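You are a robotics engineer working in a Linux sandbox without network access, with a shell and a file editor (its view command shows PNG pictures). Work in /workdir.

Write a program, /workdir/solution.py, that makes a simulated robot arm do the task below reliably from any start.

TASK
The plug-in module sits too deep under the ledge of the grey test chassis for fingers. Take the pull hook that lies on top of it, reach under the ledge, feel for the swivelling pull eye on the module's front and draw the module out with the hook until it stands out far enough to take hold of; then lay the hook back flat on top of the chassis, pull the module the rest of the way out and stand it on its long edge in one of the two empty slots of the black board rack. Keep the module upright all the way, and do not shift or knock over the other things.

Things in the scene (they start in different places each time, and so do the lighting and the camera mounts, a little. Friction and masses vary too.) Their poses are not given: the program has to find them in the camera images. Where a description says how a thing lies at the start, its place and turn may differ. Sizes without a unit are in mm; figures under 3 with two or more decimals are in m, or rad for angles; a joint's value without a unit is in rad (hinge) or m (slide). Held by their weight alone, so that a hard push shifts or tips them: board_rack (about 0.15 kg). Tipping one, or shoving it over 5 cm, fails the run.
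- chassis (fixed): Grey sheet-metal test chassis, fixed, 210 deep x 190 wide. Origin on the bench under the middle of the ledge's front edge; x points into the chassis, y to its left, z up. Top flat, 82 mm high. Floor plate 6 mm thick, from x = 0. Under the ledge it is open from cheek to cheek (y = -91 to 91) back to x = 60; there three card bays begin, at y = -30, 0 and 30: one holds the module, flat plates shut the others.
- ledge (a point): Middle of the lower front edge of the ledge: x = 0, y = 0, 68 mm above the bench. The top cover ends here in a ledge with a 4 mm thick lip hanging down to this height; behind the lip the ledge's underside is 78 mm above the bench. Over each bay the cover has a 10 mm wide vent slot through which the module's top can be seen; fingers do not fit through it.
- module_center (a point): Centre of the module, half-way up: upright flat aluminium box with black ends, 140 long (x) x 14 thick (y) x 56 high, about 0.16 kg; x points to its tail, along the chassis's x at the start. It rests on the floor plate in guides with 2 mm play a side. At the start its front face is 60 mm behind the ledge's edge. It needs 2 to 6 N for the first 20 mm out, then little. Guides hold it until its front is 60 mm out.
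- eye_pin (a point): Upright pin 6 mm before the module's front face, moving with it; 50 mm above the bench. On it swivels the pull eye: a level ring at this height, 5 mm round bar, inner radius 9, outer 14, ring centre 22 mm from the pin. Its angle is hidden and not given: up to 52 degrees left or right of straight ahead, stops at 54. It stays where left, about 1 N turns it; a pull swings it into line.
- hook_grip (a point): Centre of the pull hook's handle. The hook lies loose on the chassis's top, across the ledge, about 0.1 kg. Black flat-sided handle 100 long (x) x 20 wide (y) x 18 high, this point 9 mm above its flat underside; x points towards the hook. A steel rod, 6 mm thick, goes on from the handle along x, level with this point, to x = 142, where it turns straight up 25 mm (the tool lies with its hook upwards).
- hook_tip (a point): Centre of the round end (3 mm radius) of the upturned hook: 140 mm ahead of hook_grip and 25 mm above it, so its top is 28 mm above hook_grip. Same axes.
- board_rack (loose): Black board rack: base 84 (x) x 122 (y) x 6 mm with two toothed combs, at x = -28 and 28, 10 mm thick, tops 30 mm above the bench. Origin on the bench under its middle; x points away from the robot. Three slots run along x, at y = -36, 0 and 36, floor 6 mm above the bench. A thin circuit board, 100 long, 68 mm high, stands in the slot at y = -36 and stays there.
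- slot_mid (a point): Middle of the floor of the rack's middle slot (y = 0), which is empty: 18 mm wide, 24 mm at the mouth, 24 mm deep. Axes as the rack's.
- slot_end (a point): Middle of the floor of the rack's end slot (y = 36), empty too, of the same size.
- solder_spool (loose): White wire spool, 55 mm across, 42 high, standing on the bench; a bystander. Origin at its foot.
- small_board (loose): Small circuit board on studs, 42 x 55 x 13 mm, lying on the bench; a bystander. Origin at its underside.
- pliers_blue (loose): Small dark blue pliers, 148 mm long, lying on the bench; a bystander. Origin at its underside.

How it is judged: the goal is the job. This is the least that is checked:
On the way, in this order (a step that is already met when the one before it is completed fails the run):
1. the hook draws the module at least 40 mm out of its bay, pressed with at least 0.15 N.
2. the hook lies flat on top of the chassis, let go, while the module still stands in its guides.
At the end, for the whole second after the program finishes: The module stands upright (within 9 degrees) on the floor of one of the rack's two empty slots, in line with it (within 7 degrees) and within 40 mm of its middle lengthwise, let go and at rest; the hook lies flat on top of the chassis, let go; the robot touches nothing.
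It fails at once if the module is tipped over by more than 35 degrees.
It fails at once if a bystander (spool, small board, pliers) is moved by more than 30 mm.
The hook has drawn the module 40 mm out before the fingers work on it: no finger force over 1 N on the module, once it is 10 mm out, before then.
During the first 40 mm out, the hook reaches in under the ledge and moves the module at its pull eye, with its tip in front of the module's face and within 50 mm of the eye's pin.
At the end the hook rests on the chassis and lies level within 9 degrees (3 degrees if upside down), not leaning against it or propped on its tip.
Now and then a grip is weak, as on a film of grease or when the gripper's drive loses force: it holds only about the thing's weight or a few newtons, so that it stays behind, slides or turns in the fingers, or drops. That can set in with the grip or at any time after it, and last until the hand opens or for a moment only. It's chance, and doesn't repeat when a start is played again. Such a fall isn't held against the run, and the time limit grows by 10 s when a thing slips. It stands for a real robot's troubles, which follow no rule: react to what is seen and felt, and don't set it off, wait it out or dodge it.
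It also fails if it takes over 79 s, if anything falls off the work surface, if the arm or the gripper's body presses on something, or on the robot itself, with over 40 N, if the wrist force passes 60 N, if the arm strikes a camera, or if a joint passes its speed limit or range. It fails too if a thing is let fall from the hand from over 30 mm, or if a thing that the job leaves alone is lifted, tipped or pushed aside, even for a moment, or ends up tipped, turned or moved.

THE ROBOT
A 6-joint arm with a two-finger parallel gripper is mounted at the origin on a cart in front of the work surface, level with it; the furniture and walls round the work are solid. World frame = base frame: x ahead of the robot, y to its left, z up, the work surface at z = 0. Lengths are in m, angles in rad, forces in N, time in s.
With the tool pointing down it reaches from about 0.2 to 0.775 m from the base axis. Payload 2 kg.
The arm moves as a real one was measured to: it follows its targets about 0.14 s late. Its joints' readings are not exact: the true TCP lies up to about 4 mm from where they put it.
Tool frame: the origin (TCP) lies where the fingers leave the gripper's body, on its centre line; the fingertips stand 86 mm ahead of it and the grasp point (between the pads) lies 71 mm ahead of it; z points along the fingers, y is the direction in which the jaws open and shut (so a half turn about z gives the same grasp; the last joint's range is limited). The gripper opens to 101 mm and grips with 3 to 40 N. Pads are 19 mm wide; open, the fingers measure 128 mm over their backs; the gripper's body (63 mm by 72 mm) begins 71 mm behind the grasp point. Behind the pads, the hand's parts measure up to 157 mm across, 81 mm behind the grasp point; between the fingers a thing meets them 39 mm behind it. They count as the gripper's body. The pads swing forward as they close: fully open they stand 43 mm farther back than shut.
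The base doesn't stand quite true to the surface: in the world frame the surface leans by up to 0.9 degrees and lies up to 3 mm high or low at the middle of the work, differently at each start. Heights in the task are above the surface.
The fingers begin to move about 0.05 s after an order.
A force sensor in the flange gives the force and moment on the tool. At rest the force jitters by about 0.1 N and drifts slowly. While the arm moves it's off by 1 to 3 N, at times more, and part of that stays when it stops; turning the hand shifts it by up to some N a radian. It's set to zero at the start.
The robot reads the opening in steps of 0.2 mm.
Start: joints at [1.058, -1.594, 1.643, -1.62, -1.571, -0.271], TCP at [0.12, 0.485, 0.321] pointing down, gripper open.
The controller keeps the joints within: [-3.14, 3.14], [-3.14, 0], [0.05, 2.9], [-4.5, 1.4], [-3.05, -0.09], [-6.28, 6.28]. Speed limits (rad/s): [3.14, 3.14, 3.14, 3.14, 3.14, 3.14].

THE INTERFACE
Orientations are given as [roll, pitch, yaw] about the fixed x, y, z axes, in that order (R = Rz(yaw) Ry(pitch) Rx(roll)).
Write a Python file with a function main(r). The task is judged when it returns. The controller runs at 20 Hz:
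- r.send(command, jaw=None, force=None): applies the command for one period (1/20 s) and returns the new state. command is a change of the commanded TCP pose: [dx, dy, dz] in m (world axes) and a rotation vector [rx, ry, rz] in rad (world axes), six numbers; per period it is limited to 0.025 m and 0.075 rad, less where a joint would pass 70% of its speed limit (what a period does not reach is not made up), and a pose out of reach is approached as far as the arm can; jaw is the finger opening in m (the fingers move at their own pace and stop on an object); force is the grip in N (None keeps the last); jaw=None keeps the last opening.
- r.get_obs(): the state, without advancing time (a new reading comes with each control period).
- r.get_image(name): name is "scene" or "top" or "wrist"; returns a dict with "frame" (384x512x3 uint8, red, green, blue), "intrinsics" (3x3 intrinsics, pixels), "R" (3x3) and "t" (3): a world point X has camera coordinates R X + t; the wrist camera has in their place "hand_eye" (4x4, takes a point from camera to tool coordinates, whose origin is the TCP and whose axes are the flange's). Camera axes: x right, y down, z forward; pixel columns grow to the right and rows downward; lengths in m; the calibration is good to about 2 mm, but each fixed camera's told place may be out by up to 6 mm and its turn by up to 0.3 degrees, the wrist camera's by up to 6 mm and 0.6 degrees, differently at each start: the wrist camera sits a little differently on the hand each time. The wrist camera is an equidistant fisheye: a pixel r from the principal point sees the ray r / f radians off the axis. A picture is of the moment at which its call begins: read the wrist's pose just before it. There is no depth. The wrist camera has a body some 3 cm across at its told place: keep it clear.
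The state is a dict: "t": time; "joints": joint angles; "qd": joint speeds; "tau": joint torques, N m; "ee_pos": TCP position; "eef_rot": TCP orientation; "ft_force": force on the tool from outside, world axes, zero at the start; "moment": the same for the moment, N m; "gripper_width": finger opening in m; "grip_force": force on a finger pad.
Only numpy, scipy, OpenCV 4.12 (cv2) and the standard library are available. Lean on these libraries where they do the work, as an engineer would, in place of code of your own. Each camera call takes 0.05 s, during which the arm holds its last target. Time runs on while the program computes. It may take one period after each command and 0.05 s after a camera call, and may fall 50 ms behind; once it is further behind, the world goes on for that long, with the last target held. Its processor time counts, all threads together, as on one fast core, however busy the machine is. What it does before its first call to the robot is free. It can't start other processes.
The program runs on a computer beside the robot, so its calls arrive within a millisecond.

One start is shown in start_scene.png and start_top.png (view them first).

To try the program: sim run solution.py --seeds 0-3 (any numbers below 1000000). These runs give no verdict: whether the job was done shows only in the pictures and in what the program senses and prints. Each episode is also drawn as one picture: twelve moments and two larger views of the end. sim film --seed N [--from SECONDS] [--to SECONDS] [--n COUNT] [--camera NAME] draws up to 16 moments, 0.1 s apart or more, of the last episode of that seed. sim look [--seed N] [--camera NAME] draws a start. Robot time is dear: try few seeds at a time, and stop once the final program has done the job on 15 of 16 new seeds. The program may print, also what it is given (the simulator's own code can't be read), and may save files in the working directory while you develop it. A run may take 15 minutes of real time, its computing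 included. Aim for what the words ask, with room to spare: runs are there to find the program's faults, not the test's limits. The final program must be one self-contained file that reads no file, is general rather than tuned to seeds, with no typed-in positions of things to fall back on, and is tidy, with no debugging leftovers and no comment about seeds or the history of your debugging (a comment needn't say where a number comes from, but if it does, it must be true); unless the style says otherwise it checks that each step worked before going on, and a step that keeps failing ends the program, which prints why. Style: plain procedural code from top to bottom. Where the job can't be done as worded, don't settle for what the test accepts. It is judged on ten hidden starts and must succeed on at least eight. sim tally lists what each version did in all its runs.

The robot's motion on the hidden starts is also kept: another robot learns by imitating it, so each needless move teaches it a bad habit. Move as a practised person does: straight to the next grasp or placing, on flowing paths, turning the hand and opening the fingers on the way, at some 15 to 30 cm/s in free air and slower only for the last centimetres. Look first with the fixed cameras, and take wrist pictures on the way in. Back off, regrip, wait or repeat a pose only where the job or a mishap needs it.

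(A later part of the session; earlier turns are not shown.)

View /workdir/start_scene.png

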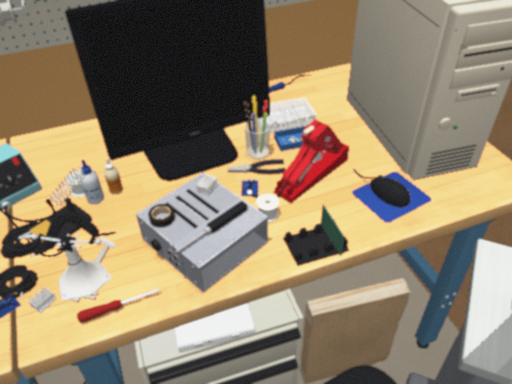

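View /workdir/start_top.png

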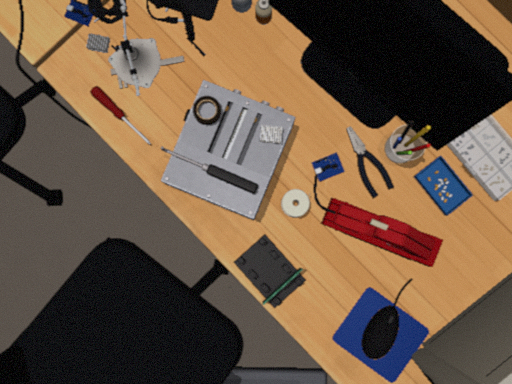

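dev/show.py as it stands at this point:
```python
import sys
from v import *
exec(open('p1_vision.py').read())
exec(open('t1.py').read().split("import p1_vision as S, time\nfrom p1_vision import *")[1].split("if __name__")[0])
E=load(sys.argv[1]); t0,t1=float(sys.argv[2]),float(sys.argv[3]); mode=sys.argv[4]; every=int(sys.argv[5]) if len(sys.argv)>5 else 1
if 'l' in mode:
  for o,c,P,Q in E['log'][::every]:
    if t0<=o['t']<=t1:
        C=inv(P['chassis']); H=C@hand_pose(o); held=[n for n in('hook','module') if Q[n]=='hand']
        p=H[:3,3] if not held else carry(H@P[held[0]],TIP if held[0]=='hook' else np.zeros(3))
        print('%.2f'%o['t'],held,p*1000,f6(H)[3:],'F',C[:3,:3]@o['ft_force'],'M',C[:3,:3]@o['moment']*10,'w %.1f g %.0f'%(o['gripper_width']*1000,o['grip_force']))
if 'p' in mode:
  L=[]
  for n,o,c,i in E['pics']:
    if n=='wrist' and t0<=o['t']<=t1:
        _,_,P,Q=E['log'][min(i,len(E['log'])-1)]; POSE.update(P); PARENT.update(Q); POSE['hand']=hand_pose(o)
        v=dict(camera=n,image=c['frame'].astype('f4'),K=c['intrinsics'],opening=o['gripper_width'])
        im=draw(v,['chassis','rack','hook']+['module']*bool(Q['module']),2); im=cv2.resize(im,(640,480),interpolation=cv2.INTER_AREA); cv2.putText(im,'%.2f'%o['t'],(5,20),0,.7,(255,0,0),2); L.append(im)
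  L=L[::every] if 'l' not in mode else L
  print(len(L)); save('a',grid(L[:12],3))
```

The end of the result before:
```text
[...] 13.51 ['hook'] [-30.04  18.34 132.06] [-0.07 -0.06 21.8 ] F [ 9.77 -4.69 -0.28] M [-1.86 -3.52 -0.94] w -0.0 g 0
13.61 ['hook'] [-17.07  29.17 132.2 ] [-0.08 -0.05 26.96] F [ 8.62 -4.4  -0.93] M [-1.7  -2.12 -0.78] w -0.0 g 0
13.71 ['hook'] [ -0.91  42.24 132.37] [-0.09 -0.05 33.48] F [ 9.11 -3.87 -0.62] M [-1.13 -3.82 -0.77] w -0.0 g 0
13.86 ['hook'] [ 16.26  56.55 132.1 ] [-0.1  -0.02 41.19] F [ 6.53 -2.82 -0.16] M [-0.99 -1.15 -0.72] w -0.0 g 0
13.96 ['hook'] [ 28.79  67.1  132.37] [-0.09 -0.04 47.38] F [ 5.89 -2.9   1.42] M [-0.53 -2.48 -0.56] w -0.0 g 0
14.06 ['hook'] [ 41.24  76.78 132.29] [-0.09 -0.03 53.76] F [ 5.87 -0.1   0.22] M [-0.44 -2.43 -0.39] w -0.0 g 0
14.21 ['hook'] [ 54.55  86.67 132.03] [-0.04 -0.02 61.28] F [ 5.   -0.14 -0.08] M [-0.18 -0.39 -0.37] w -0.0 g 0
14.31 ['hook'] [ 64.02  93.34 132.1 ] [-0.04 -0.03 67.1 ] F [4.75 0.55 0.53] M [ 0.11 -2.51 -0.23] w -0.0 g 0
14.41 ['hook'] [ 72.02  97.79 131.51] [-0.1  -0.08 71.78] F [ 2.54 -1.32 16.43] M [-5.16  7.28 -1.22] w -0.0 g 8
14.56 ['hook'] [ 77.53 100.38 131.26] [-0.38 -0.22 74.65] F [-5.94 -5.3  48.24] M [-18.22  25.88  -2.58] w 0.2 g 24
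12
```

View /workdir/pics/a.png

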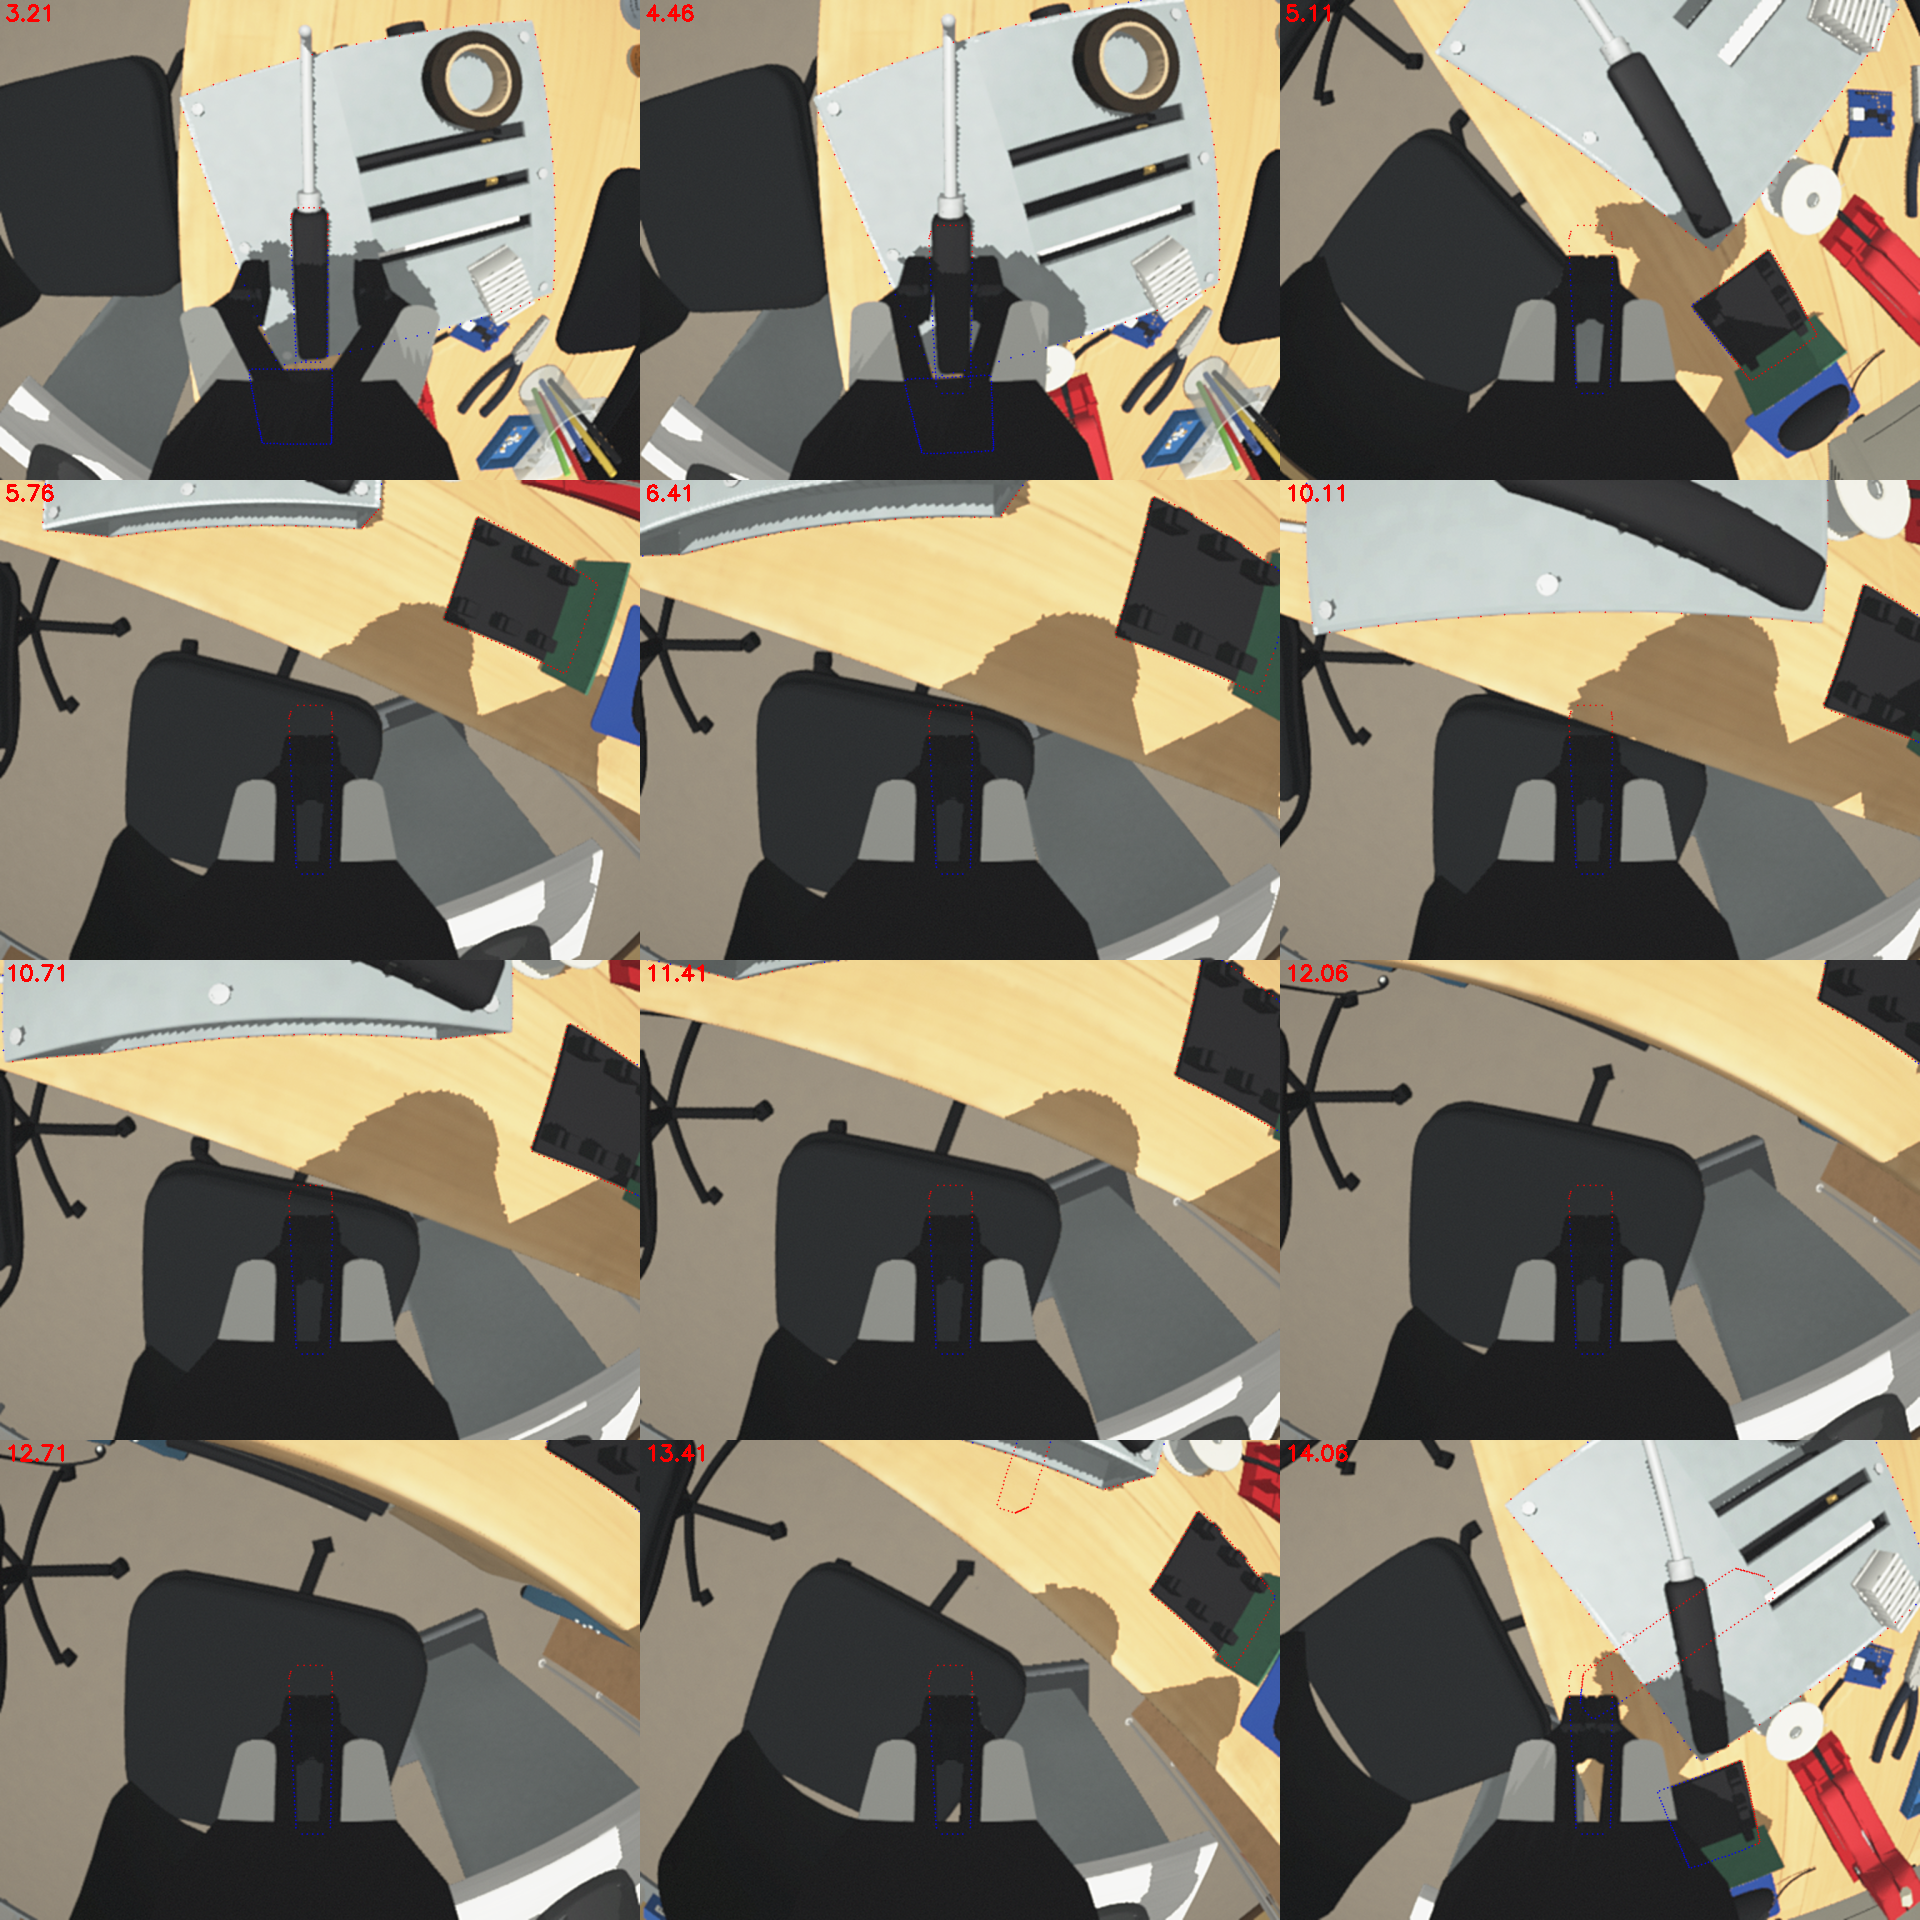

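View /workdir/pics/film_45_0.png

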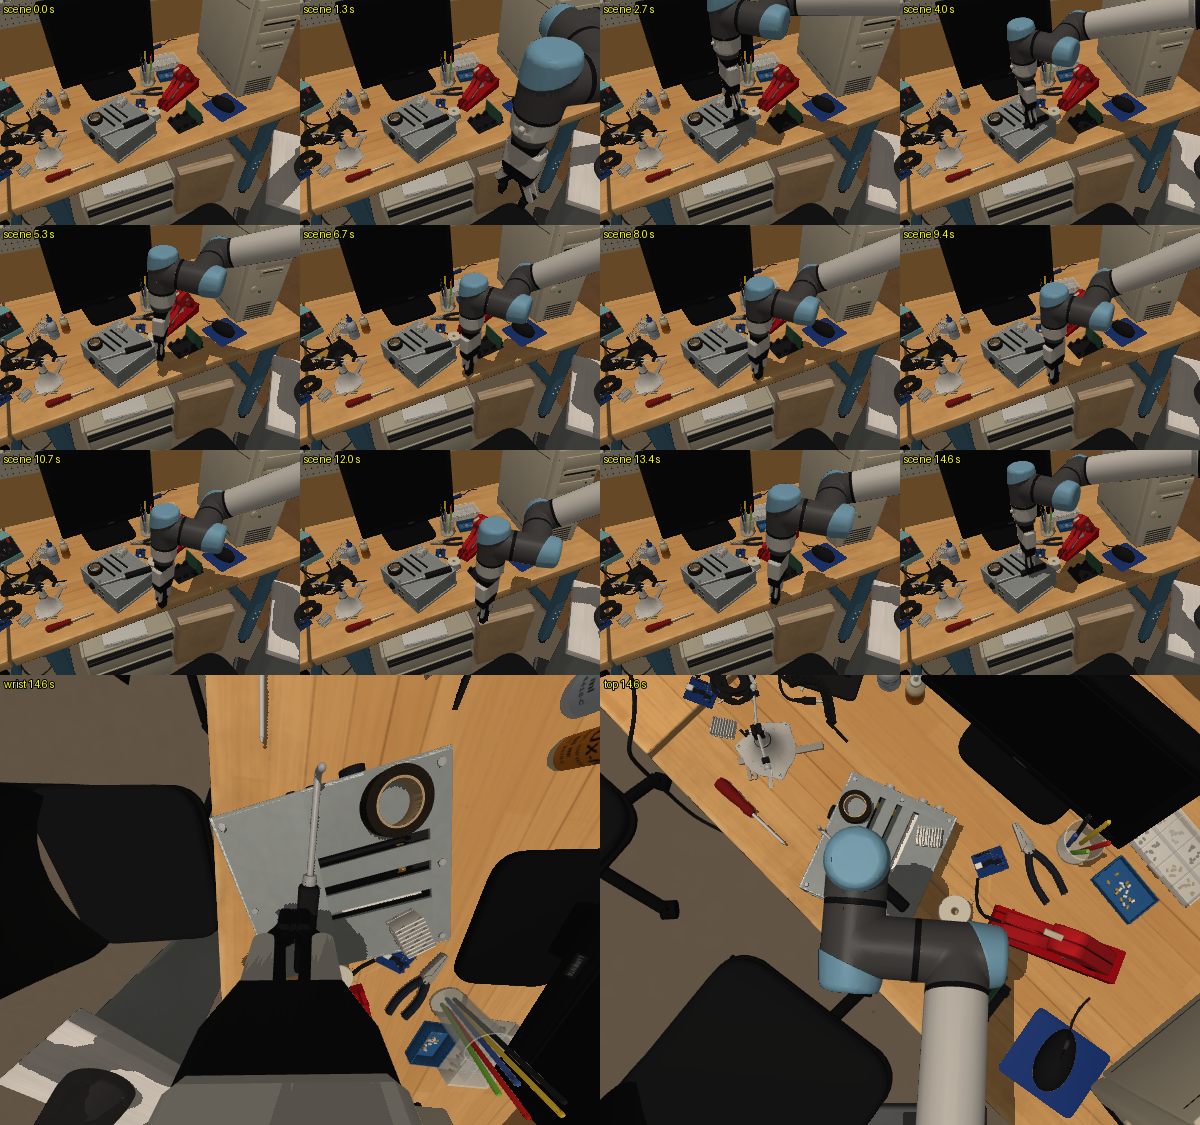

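```bash
cd /workdir; sim run dev/x.py --seeds 0 | grep -v "^    {\|^      "; cd dev; python3 show.py 41108 4 12.6 l 2;  python3 show.py 41108 12.6 18 p 1
```

View /workdir/pics/a.png

```text
seed 0: stopped at 21.77 s: the force at the wrist passed 60 N (21.77 s, 0.12 s of it while the program computed)
  peaks (forces smoothed over 0.04 s; joint_speed as a share of its limit): {'wrist_N': 63.34, 'joint_speed': 0.42}
  printed:
    REC 41108
    grip 3.9667 0.018336 36.392701864242554
    in hand -0.025107980397908236 0.00021093501509072965 0.005034096538840724 0.0004614834667771017 -3.935949103976884e-06
    lane 0.09000000357627869 0.09014008939266205
    hook gap 0.07581855219602585
    plan -0.03 0.0 0.0 1
    sweep felt 8.6167 [ 0.04105699 -0.02433018  0.05187793] 0.005669821271644636
    rise done 9.8667
    pull done 11.8167
     -7.69894286e-03  3.85347946e+01]
     -8.08493620e-03  3.85523635e+01]
     -8.78790462e-03  3.85028884e+01]
    grip 18.0167 0.012415 35.06239414215088
    in hand 0.043773792364308894 -0.00011070275269320362 -0.012399558822025945 0.0002867330082014785 0.00039543814600787226
    play -0.042 1 felt 19.4667 [ 2.81695258e+01 -3.71196254e+01  3.45206236e+01  3.29529256e-02
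    play -0.042 -1 felt 20.9667 [ 28.26432152 -22.93255668  34.44281323  -0.05641502   0.04631142
seed 0 drawn, picture: /workdir/pics/film_46_0.png
1 run
4.07 ['hook'] [ 75.74 100.56 116.03] [-0.06 -0.02 75.81] F [4.02 0.16 2.23] M [ 0.08 -2.4  -0.18] w 18.3 g 36
4.22 ['hook'] [ 75.46 100.46 117.9 ] [-0.02  0.12 75.79] F [ 4.4   0.52 -1.67] M [ 0.81 -1.58 -0.36] w 18.3 g 36
4.32 ['hook'] [ 75.38 100.2  122.05] [ 0.    0.11 75.58] F [ 3.97  0.54 -2.67] M [ 0.81 -2.07 -0.05] w 18.3 g 36
4.42 ['hook'] [ 74.97  98.19 127.47] [-0.01  0.04 73.98] F [ 4.11  0.71 -1.61] M [ 0.9  -2.45 -0.21] w 18.3 g 36
4.57 ['hook'] [ 72.47  91.01 131.31] [-0.04  0.03 68.9 ] F [ 5.88  0.46 -2.06] M [ 0.62 -2.22 -0.36] w 18.3 g 36
4.67 ['hook'] [ 70.44  83.64 131.79] [-0.03  0.01 64.24] F [ 6.88 -0.75 -2.47] M [ 0.66 -3.15 -0.36] w 18.3 g 36
4.77 ['hook'] [ 66.53  72.44 131.9 ] [-0.   -0.   57.85] F [ 6.06 -2.43 -1.24] M [-0.16 -1.85 -0.45] w 18.3 g 36
4.92 ['hook'] [ 60.91  57.56 132.03] [-0.1  -0.02 50.17] F [ 9.52 -0.73 -1.27] M [ 0.35 -4.31 -0.59] w 18.3 g 36
5.02 ['hook'] [ 55.69  44.25 131.95] [-0.06 -0.02 44.  ] F [ 9.59 -2.43 -1.87] M [-0.39 -3.09 -0.65] w 18.3 g 36
5.12 ['hook'] [ 48.97  29.53 132.01] [-0.04 -0.02 37.61] F [ 8.65 -3.44 -2.06] M [-0.92 -3.14 -0.84] w 18.3 g 36
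5.27 ['hook'] [ 39.67  11.24 131.97] [-0.07 -0.11 30.08] F [12.25 -4.27 -1.48] M [-0.66 -5.24 -0.82] w 18.3 g 36
5.37 ['hook'] [ 31.07  -4.56 131.94] [-0.05 -0.08 23.94] F [10.44 -4.87 -1.14] M [-1.45 -3.81 -1.05] w 18.3 g 36
5.47 ['hook'] [ 20.59 -21.58 132.04] [-0.03 -0.05 17.56] F [10.37 -5.93 -1.37] M [-1.79 -3.64 -1.05] w 18.3 g 36
5.62 ['hook'] [  6.66 -41.75 131.76] [-0.11 -0.15 10.12] F [11.38 -6.83 -0.99] M [-2.11 -5.   -1.06] w 18.3 g 36
5.72 ['hook'] [ -3.6  -55.69 129.15] [-0.06 -0.13  5.09] F [12.19 -8.59 -0.04] M [-2.84 -3.22 -1.36] w 18.3 g 36
5.87 ['hook'] [-12.97 -67.07 117.01] [-0.07 -0.05  0.97] F [11.68 -9.09 -0.65] M [-3.2  -3.03 -1.33] w 18.3 g 36
5.97 ['hook'] [-14.09 -68.97 105.68] [-0.03 -0.09  0.26] F [12.14 -8.44  0.95] M [-2.7  -3.99 -1.25] w 18.3 g 36
6.07 ['hook'] [-14.65 -69.64  88.63] [-0.02 -0.04  0.07] F [11.38 -7.9  -1.09] M [-2.82 -4.14 -1.41] w 18.3 g 36
6.22 ['hook'] [-15.   -69.94  66.68] [-0.05  0.04  0.  ] F [ 11.67 -10.1   -1.68] M [-3.13 -3.47 -1.32] w 18.3 g 36
6.32 ['hook'] [-12.19 -69.87  57.87] [-0.03  0.02  0.01] F [ 9.92 -9.24 -1.34] M [-2.74 -2.5  -1.37] w 18.3 g 36
6.42 ['hook'] [ -3.78 -69.96  53.44] [-0.02  0.02  0.01] F [ 9.87 -9.16 -2.29] M [-3.08 -3.69 -1.17] w 18.3 g 36
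6.57 ['hook'] [  8.83 -69.95  52.07] [-0.03  0.03 -0.  ] F [10.01 -9.58 -2.07] M [-2.96 -2.86 -1.35] w 18.3 g 36
6.67 ['hook'] [ 19.47 -69.9   52.03] [-0.02  0.    0.  ] F [11.73 -8.28 -1.72] M [-2.73 -3.86 -1.25] w 18.3 g 36
6.82 ['hook'] [ 34.61 -70.15  51.91] [-0.06 -0.08 -0.04] F [11.72 -8.95 -1.96] M [-3.07 -4.88 -1.25] w 18.3 g 36
6.92 ['hook'] [ 39.99 -70.15  51.9 ] [-0.04 -0.07 -0.03] F [11.02 -8.89 -0.81] M [-2.91 -4.85 -1.27] w 18.3 g 36
7.02 ['hook'] [ 42.09 -69.63  51.84] [-0.04 -0.05 -0.03] F [11.11 -9.33 -1.86] M [-3.61 -4.33 -1.2 ] w 18.3 g 36
7.12 ['hook'] [ 42.54 -67.09  51.85] [-0.03 -0.04 -0.03] F [10.93 -8.76 -1.17] M [-3.21 -4.14 -1.22] w 18.3 g 36
7.22 ['hook'] [ 42.44 -62.81  51.87] [-0.02 -0.03 -0.02] F [11.2  -8.51 -1.82] M [-3.   -4.13 -1.29] w 18.3 g 36
7.32 ['hook'] [ 42.19 -57.96  51.86] [-0.02 -0.03 -0.01] F [11.85 -9.3  -1.6 ] M [-3.23 -4.26 -1.35] w 18.3 g 36
7.42 ['hook'] [ 41.91 -53.02  51.88] [-0.02 -0.03 -0.01] F [11.08 -9.54 -1.64] M [-3.2  -4.26 -1.35] w 18.3 g 36
7.52 ['hook'] [ 41.63 -48.04  51.87] [-0.01 -0.02 -0.01] F [11.81 -8.59 -1.49] M [-2.94 -4.31 -1.32] w 18.3 g 36
7.62 ['hook'] [ 41.38 -43.1   51.91] [-0.02 -0.02 -0.01] F [12.41 -9.43 -1.72] M [-4.82 -6.26 -2.04] w 18.3 g 36
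7.72 ['hook'] [ 41.17 -38.69  51.92] [-0.02 -0.03 -0.01] F [12.49 -9.61 -1.86] M [-6.35 -6.8  -2.67] w 18.3 g 36
7.82 ['hook'] [ 41.08 -35.84  51.92] [-0.02 -0.03 -0.01] F [ 12.42 -10.2   -1.51] M [-7.2  -6.48 -3.09] w 18.3 g 36
7.92 ['hook'] [ 41.02 -34.    51.89] [-0.03 -0.02 -0.02] F [12.04 -9.71 -1.3 ] M [-7.55 -6.16 -3.09] w 18.3 g 36
8.02 ['hook'] [ 41.03 -32.4   51.91] [-0.03 -0.02 -0.02] F [ 12.25 -10.91  -1.21] M [-7.88 -6.3  -3.22] w 18.3 g 36
8.12 ['hook'] [ 41.02 -30.89  51.9 ] [-0.03 -0.02 -0.02] F [ 12.12 -10.48  -1.25] M [-8.05 -6.35 -3.4 ] w 18.3 g 36
8.22 ['hook'] [ 41.04 -29.4   51.91] [-0.03 -0.02 -0.02] F [ 11.81 -10.96  -1.06] M [-8.38 -6.27 -3.32] w 18.3 g 36
8.32 ['hook'] [ 41.07 -27.94  51.93] [-0.03 -0.03 -0.02] F [ 12.24 -11.23  -0.85] M [-9.09 -7.24 -3.49] w 18.3 g 36
8.42 ['hook'] [ 41.16 -26.47  51.98] [-0.04 -0.04 -0.03] F [ 12.74 -11.67  -1.02] M [-10.12  -9.27  -3.95] w 18.3 g 36
8.52 ['hook'] [ 41.15 -25.01  51.98] [-0.04 -0.04 -0.03] F [ 12.66 -11.58  -1.42] M [-10.56  -8.06  -4.2 ] w 18.3 g 36
8.62 ['hook'] [ 41.04 -23.79  51.82] [-0.07 -0.02 -0.05] F [ 11.98 -14.27  -1.52] M [-17.38  -5.33  -7.1 ] w 18.3 g 36
8.72 ['hook'] [ 41.11 -24.28  51.67] [-0.1  -0.01 -0.07] F [ 11.98 -13.14  -0.85] M [-15.    -5.67  -5.83] w 18.3 g 36
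8.82 ['hook'] [ 41.26 -24.83  50.24] [-0.08 -0.05 -0.06] F [ 11.68 -11.23  -0.85] M [-11.02  -6.86  -4.45] w 18.3 g 36
8.92 ['hook'] [ 41.11 -25.38  45.91] [-0.04 -0.03 -0.03] F [11.44 -9.63 -0.84] M [-4.38 -4.42 -1.77] w 18.3 g 36
9.02 ['hook'] [ 40.93 -24.6   41.65] [-0.02  0.   -0.02] F [11.04 -9.88 -1.56] M [-4.03 -4.03 -1.34] w 18.3 g 36
9.12 ['hook'] [ 40.92 -20.81  39.89] [-0.02  0.   -0.01] F [11.41 -9.79 -1.29] M [-3.46 -4.25 -1.26] w 18.3 g 36
9.22 ['hook'] [ 40.92 -15.67  39.65] [-0.01 -0.   -0.01] F [11.41 -9.55 -1.9 ] M [-2.59 -4.26 -1.31] w 18.3 g 36
9.32 ['hook'] [ 40.87 -12.43  40.77] [-0.01  0.    0.  ] F [11.57 -8.56 -1.7 ] M [-2.44 -4.17 -1.27] w 18.3 g 36
9.42 ['hook'] [ 40.86 -11.36  43.23] [-0.01 -0.    0.01] F [11.53 -9.27 -2.04] M [-3.14 -4.22 -1.27] w 18.3 g 36
9.52 ['hook'] [ 40.9  -11.11  46.13] [-0.01 -0.01  0.  ] F [11.61 -9.06 -2.45] M [-2.96 -4.24 -1.37] w 18.3 g 36
9.62 ['hook'] [ 40.91 -11.04  49.11] [-0.01 -0.01  0.  ] F [12.09 -8.89 -1.7 ] M [-3.06 -4.2  -1.43] w 18.3 g 36
9.72 ['hook'] [ 40.92 -11.05  52.1 ] [-0.01 -0.01 -0.  ] F [11.45 -9.36 -2.36] M [-3.14 -4.11 -1.35] w 18.3 g 36
9.82 ['hook'] [ 40.94 -11.03  55.02] [-0.01 -0.01 -0.  ] F [11.95 -8.59 -1.62] M [-2.9  -4.21 -1.33] w 18.3 g 36
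9.92 ['hook'] [ 40.99 -11.04  57.04] [-0.   -0.02 -0.  ] F [11.59 -8.86 -1.02] M [-2.92 -4.34 -1.33] w 18.3 g 36
10.02 ['hook'] [ 40.6  -11.29  57.71] [-0.   -0.02 -0.  ] F [11.33 -9.16 -1.72] M [-2.89 -4.68 -1.39] w 18.3 g 36
10.17 ['hook'] [ 37.24 -13.56  57.76] [-0.01  0.01 -0.03] F [11.77 -7.98 -1.81] M [-2.67 -4.56 -1.29] w 18.3 g 36
10.27 ['hook'] [ 33.91 -15.7   57.84] [-0.01  0.   -0.03] F [12.   -9.02 -1.93] M [-2.84 -4.97 -1.32] w 18.3 g 36
10.37 ['hook'] [ 29.23 -18.65  57.95] [-0.   -0.02 -0.02] F [12.9  -8.76 -1.45] M [-2.01 -8.11 -1.01] w 18.3 g 36
10.52 ['hook'] [ 23.72 -22.26  58.18] [-0.01 -0.06 -0.03] F [13.65 -8.18 -1.61] M [ -2.02 -10.09  -1.05] w 18.3 g 36
10.62 ['hook'] [ 19.17 -25.1   58.16] [-0.01 -0.06 -0.03] F [13.96 -8.48 -1.12] M [ -1.85 -10.17  -0.9 ] w 18.3 g 36
10.72 ['hook'] [ 14.33 -27.86  58.16] [-0.   -0.06 -0.01] F [13.85 -8.6   0.08] M [ -1.61 -10.68  -0.67] w 18.3 g 36
10.87 ['hook'] [  8.2  -29.7   58.22] [-0.01 -0.08 -0.01] F [13.53 -8.51 -1.1 ] M [ -1.25 -10.33  -0.59] w 18.3 g 36
10.97 ['hook'] [  2.8  -29.97  58.02] [-0.01 -0.04 -0.01] F [12.83 -8.18 -1.78] M [-2.4  -6.19 -1.23] w 18.3 g 36
11.07 ['hook'] [ -3.1  -29.97  58.  ] [-0.   -0.04 -0.  ] F [12.86 -8.51 -1.93] M [-2.4  -6.92 -1.11] w 18.3 g 36
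11.22 ['hook'] [-12.71 -29.99  58.08] [-0.01 -0.04 -0.01] F [12.37 -8.8  -2.77] M [-2.98 -7.84 -1.34] w 18.3 g 36
11.32 ['hook'] [-22.87 -30.    58.01] [-0.01 -0.03 -0.01] F [12.6  -9.58 -1.61] M [-3.08 -6.37 -1.42] w 18.3 g 36
11.47 ['hook'] [-38.2  -29.86  58.01] [-0.01 -0.02  0.  ] F [11.98 -9.12 -2.64] M [-2.99 -5.59 -1.34] w 18.3 g 36
11.57 ['hook'] [-46.93 -29.94  58.04] [-0.01 -0.03 -0.01] F [12.68 -8.62 -2.02] M [-2.92 -6.95 -1.43] w 18.3 g 36
11.67 ['hook'] [-58.37 -29.94  57.99] [-0.01 -0.02 -0.01] F [12.46 -9.37 -1.44] M [-2.94 -5.62 -1.26] w 18.3 g 36
11.82 ['hook'] [-71.65 -29.94  57.96] [-0.01 -0.02  0.01] F [11.55 -8.96 -1.76] M [-2.89 -4.39 -1.28] w 18.3 g 36
11.92 ['hook'] [-74.69 -29.95  58.02] [-0.   -0.03  0.01] F [12.81 -8.29 -1.34] M [-2.77 -5.13 -1.49] w 18.3 g 36
12.02 ['hook'] [-74.73 -30.    57.61] [-0.   -0.03  0.01] F [12.05 -9.05 -1.94] M [-3.05 -3.84 -1.46] w 18.3 g 36
12.17 ['hook'] [-72.3  -29.98  55.52] [-0.   -0.03  0.  ] F [11.47 -8.9  -1.48] M [-3.05 -4.34 -1.38] w 18.3 g 36
12.27 ['hook'] [-71.33 -29.96  50.08] [ 0.01 -0.04 -0.  ] F [10.65 -8.68 -1.52] M [-2.97 -4.29 -1.28] w 18.3 g 36
12.42 ['hook'] [-73.75 -30.13  41.52] [-0.02  0.01 -0.01] F [11.31 -8.81 -2.32] M [-3.16 -5.12 -1.37] w 18.3 g 36
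12.52 ['hook'] [-79.95 -30.15  40.11] [-0.02  0.01 -0.02] F [11.93 -8.06 -2.65] M [-2.96 -5.14 -1.4 ] w 18.3 g 36
15
```

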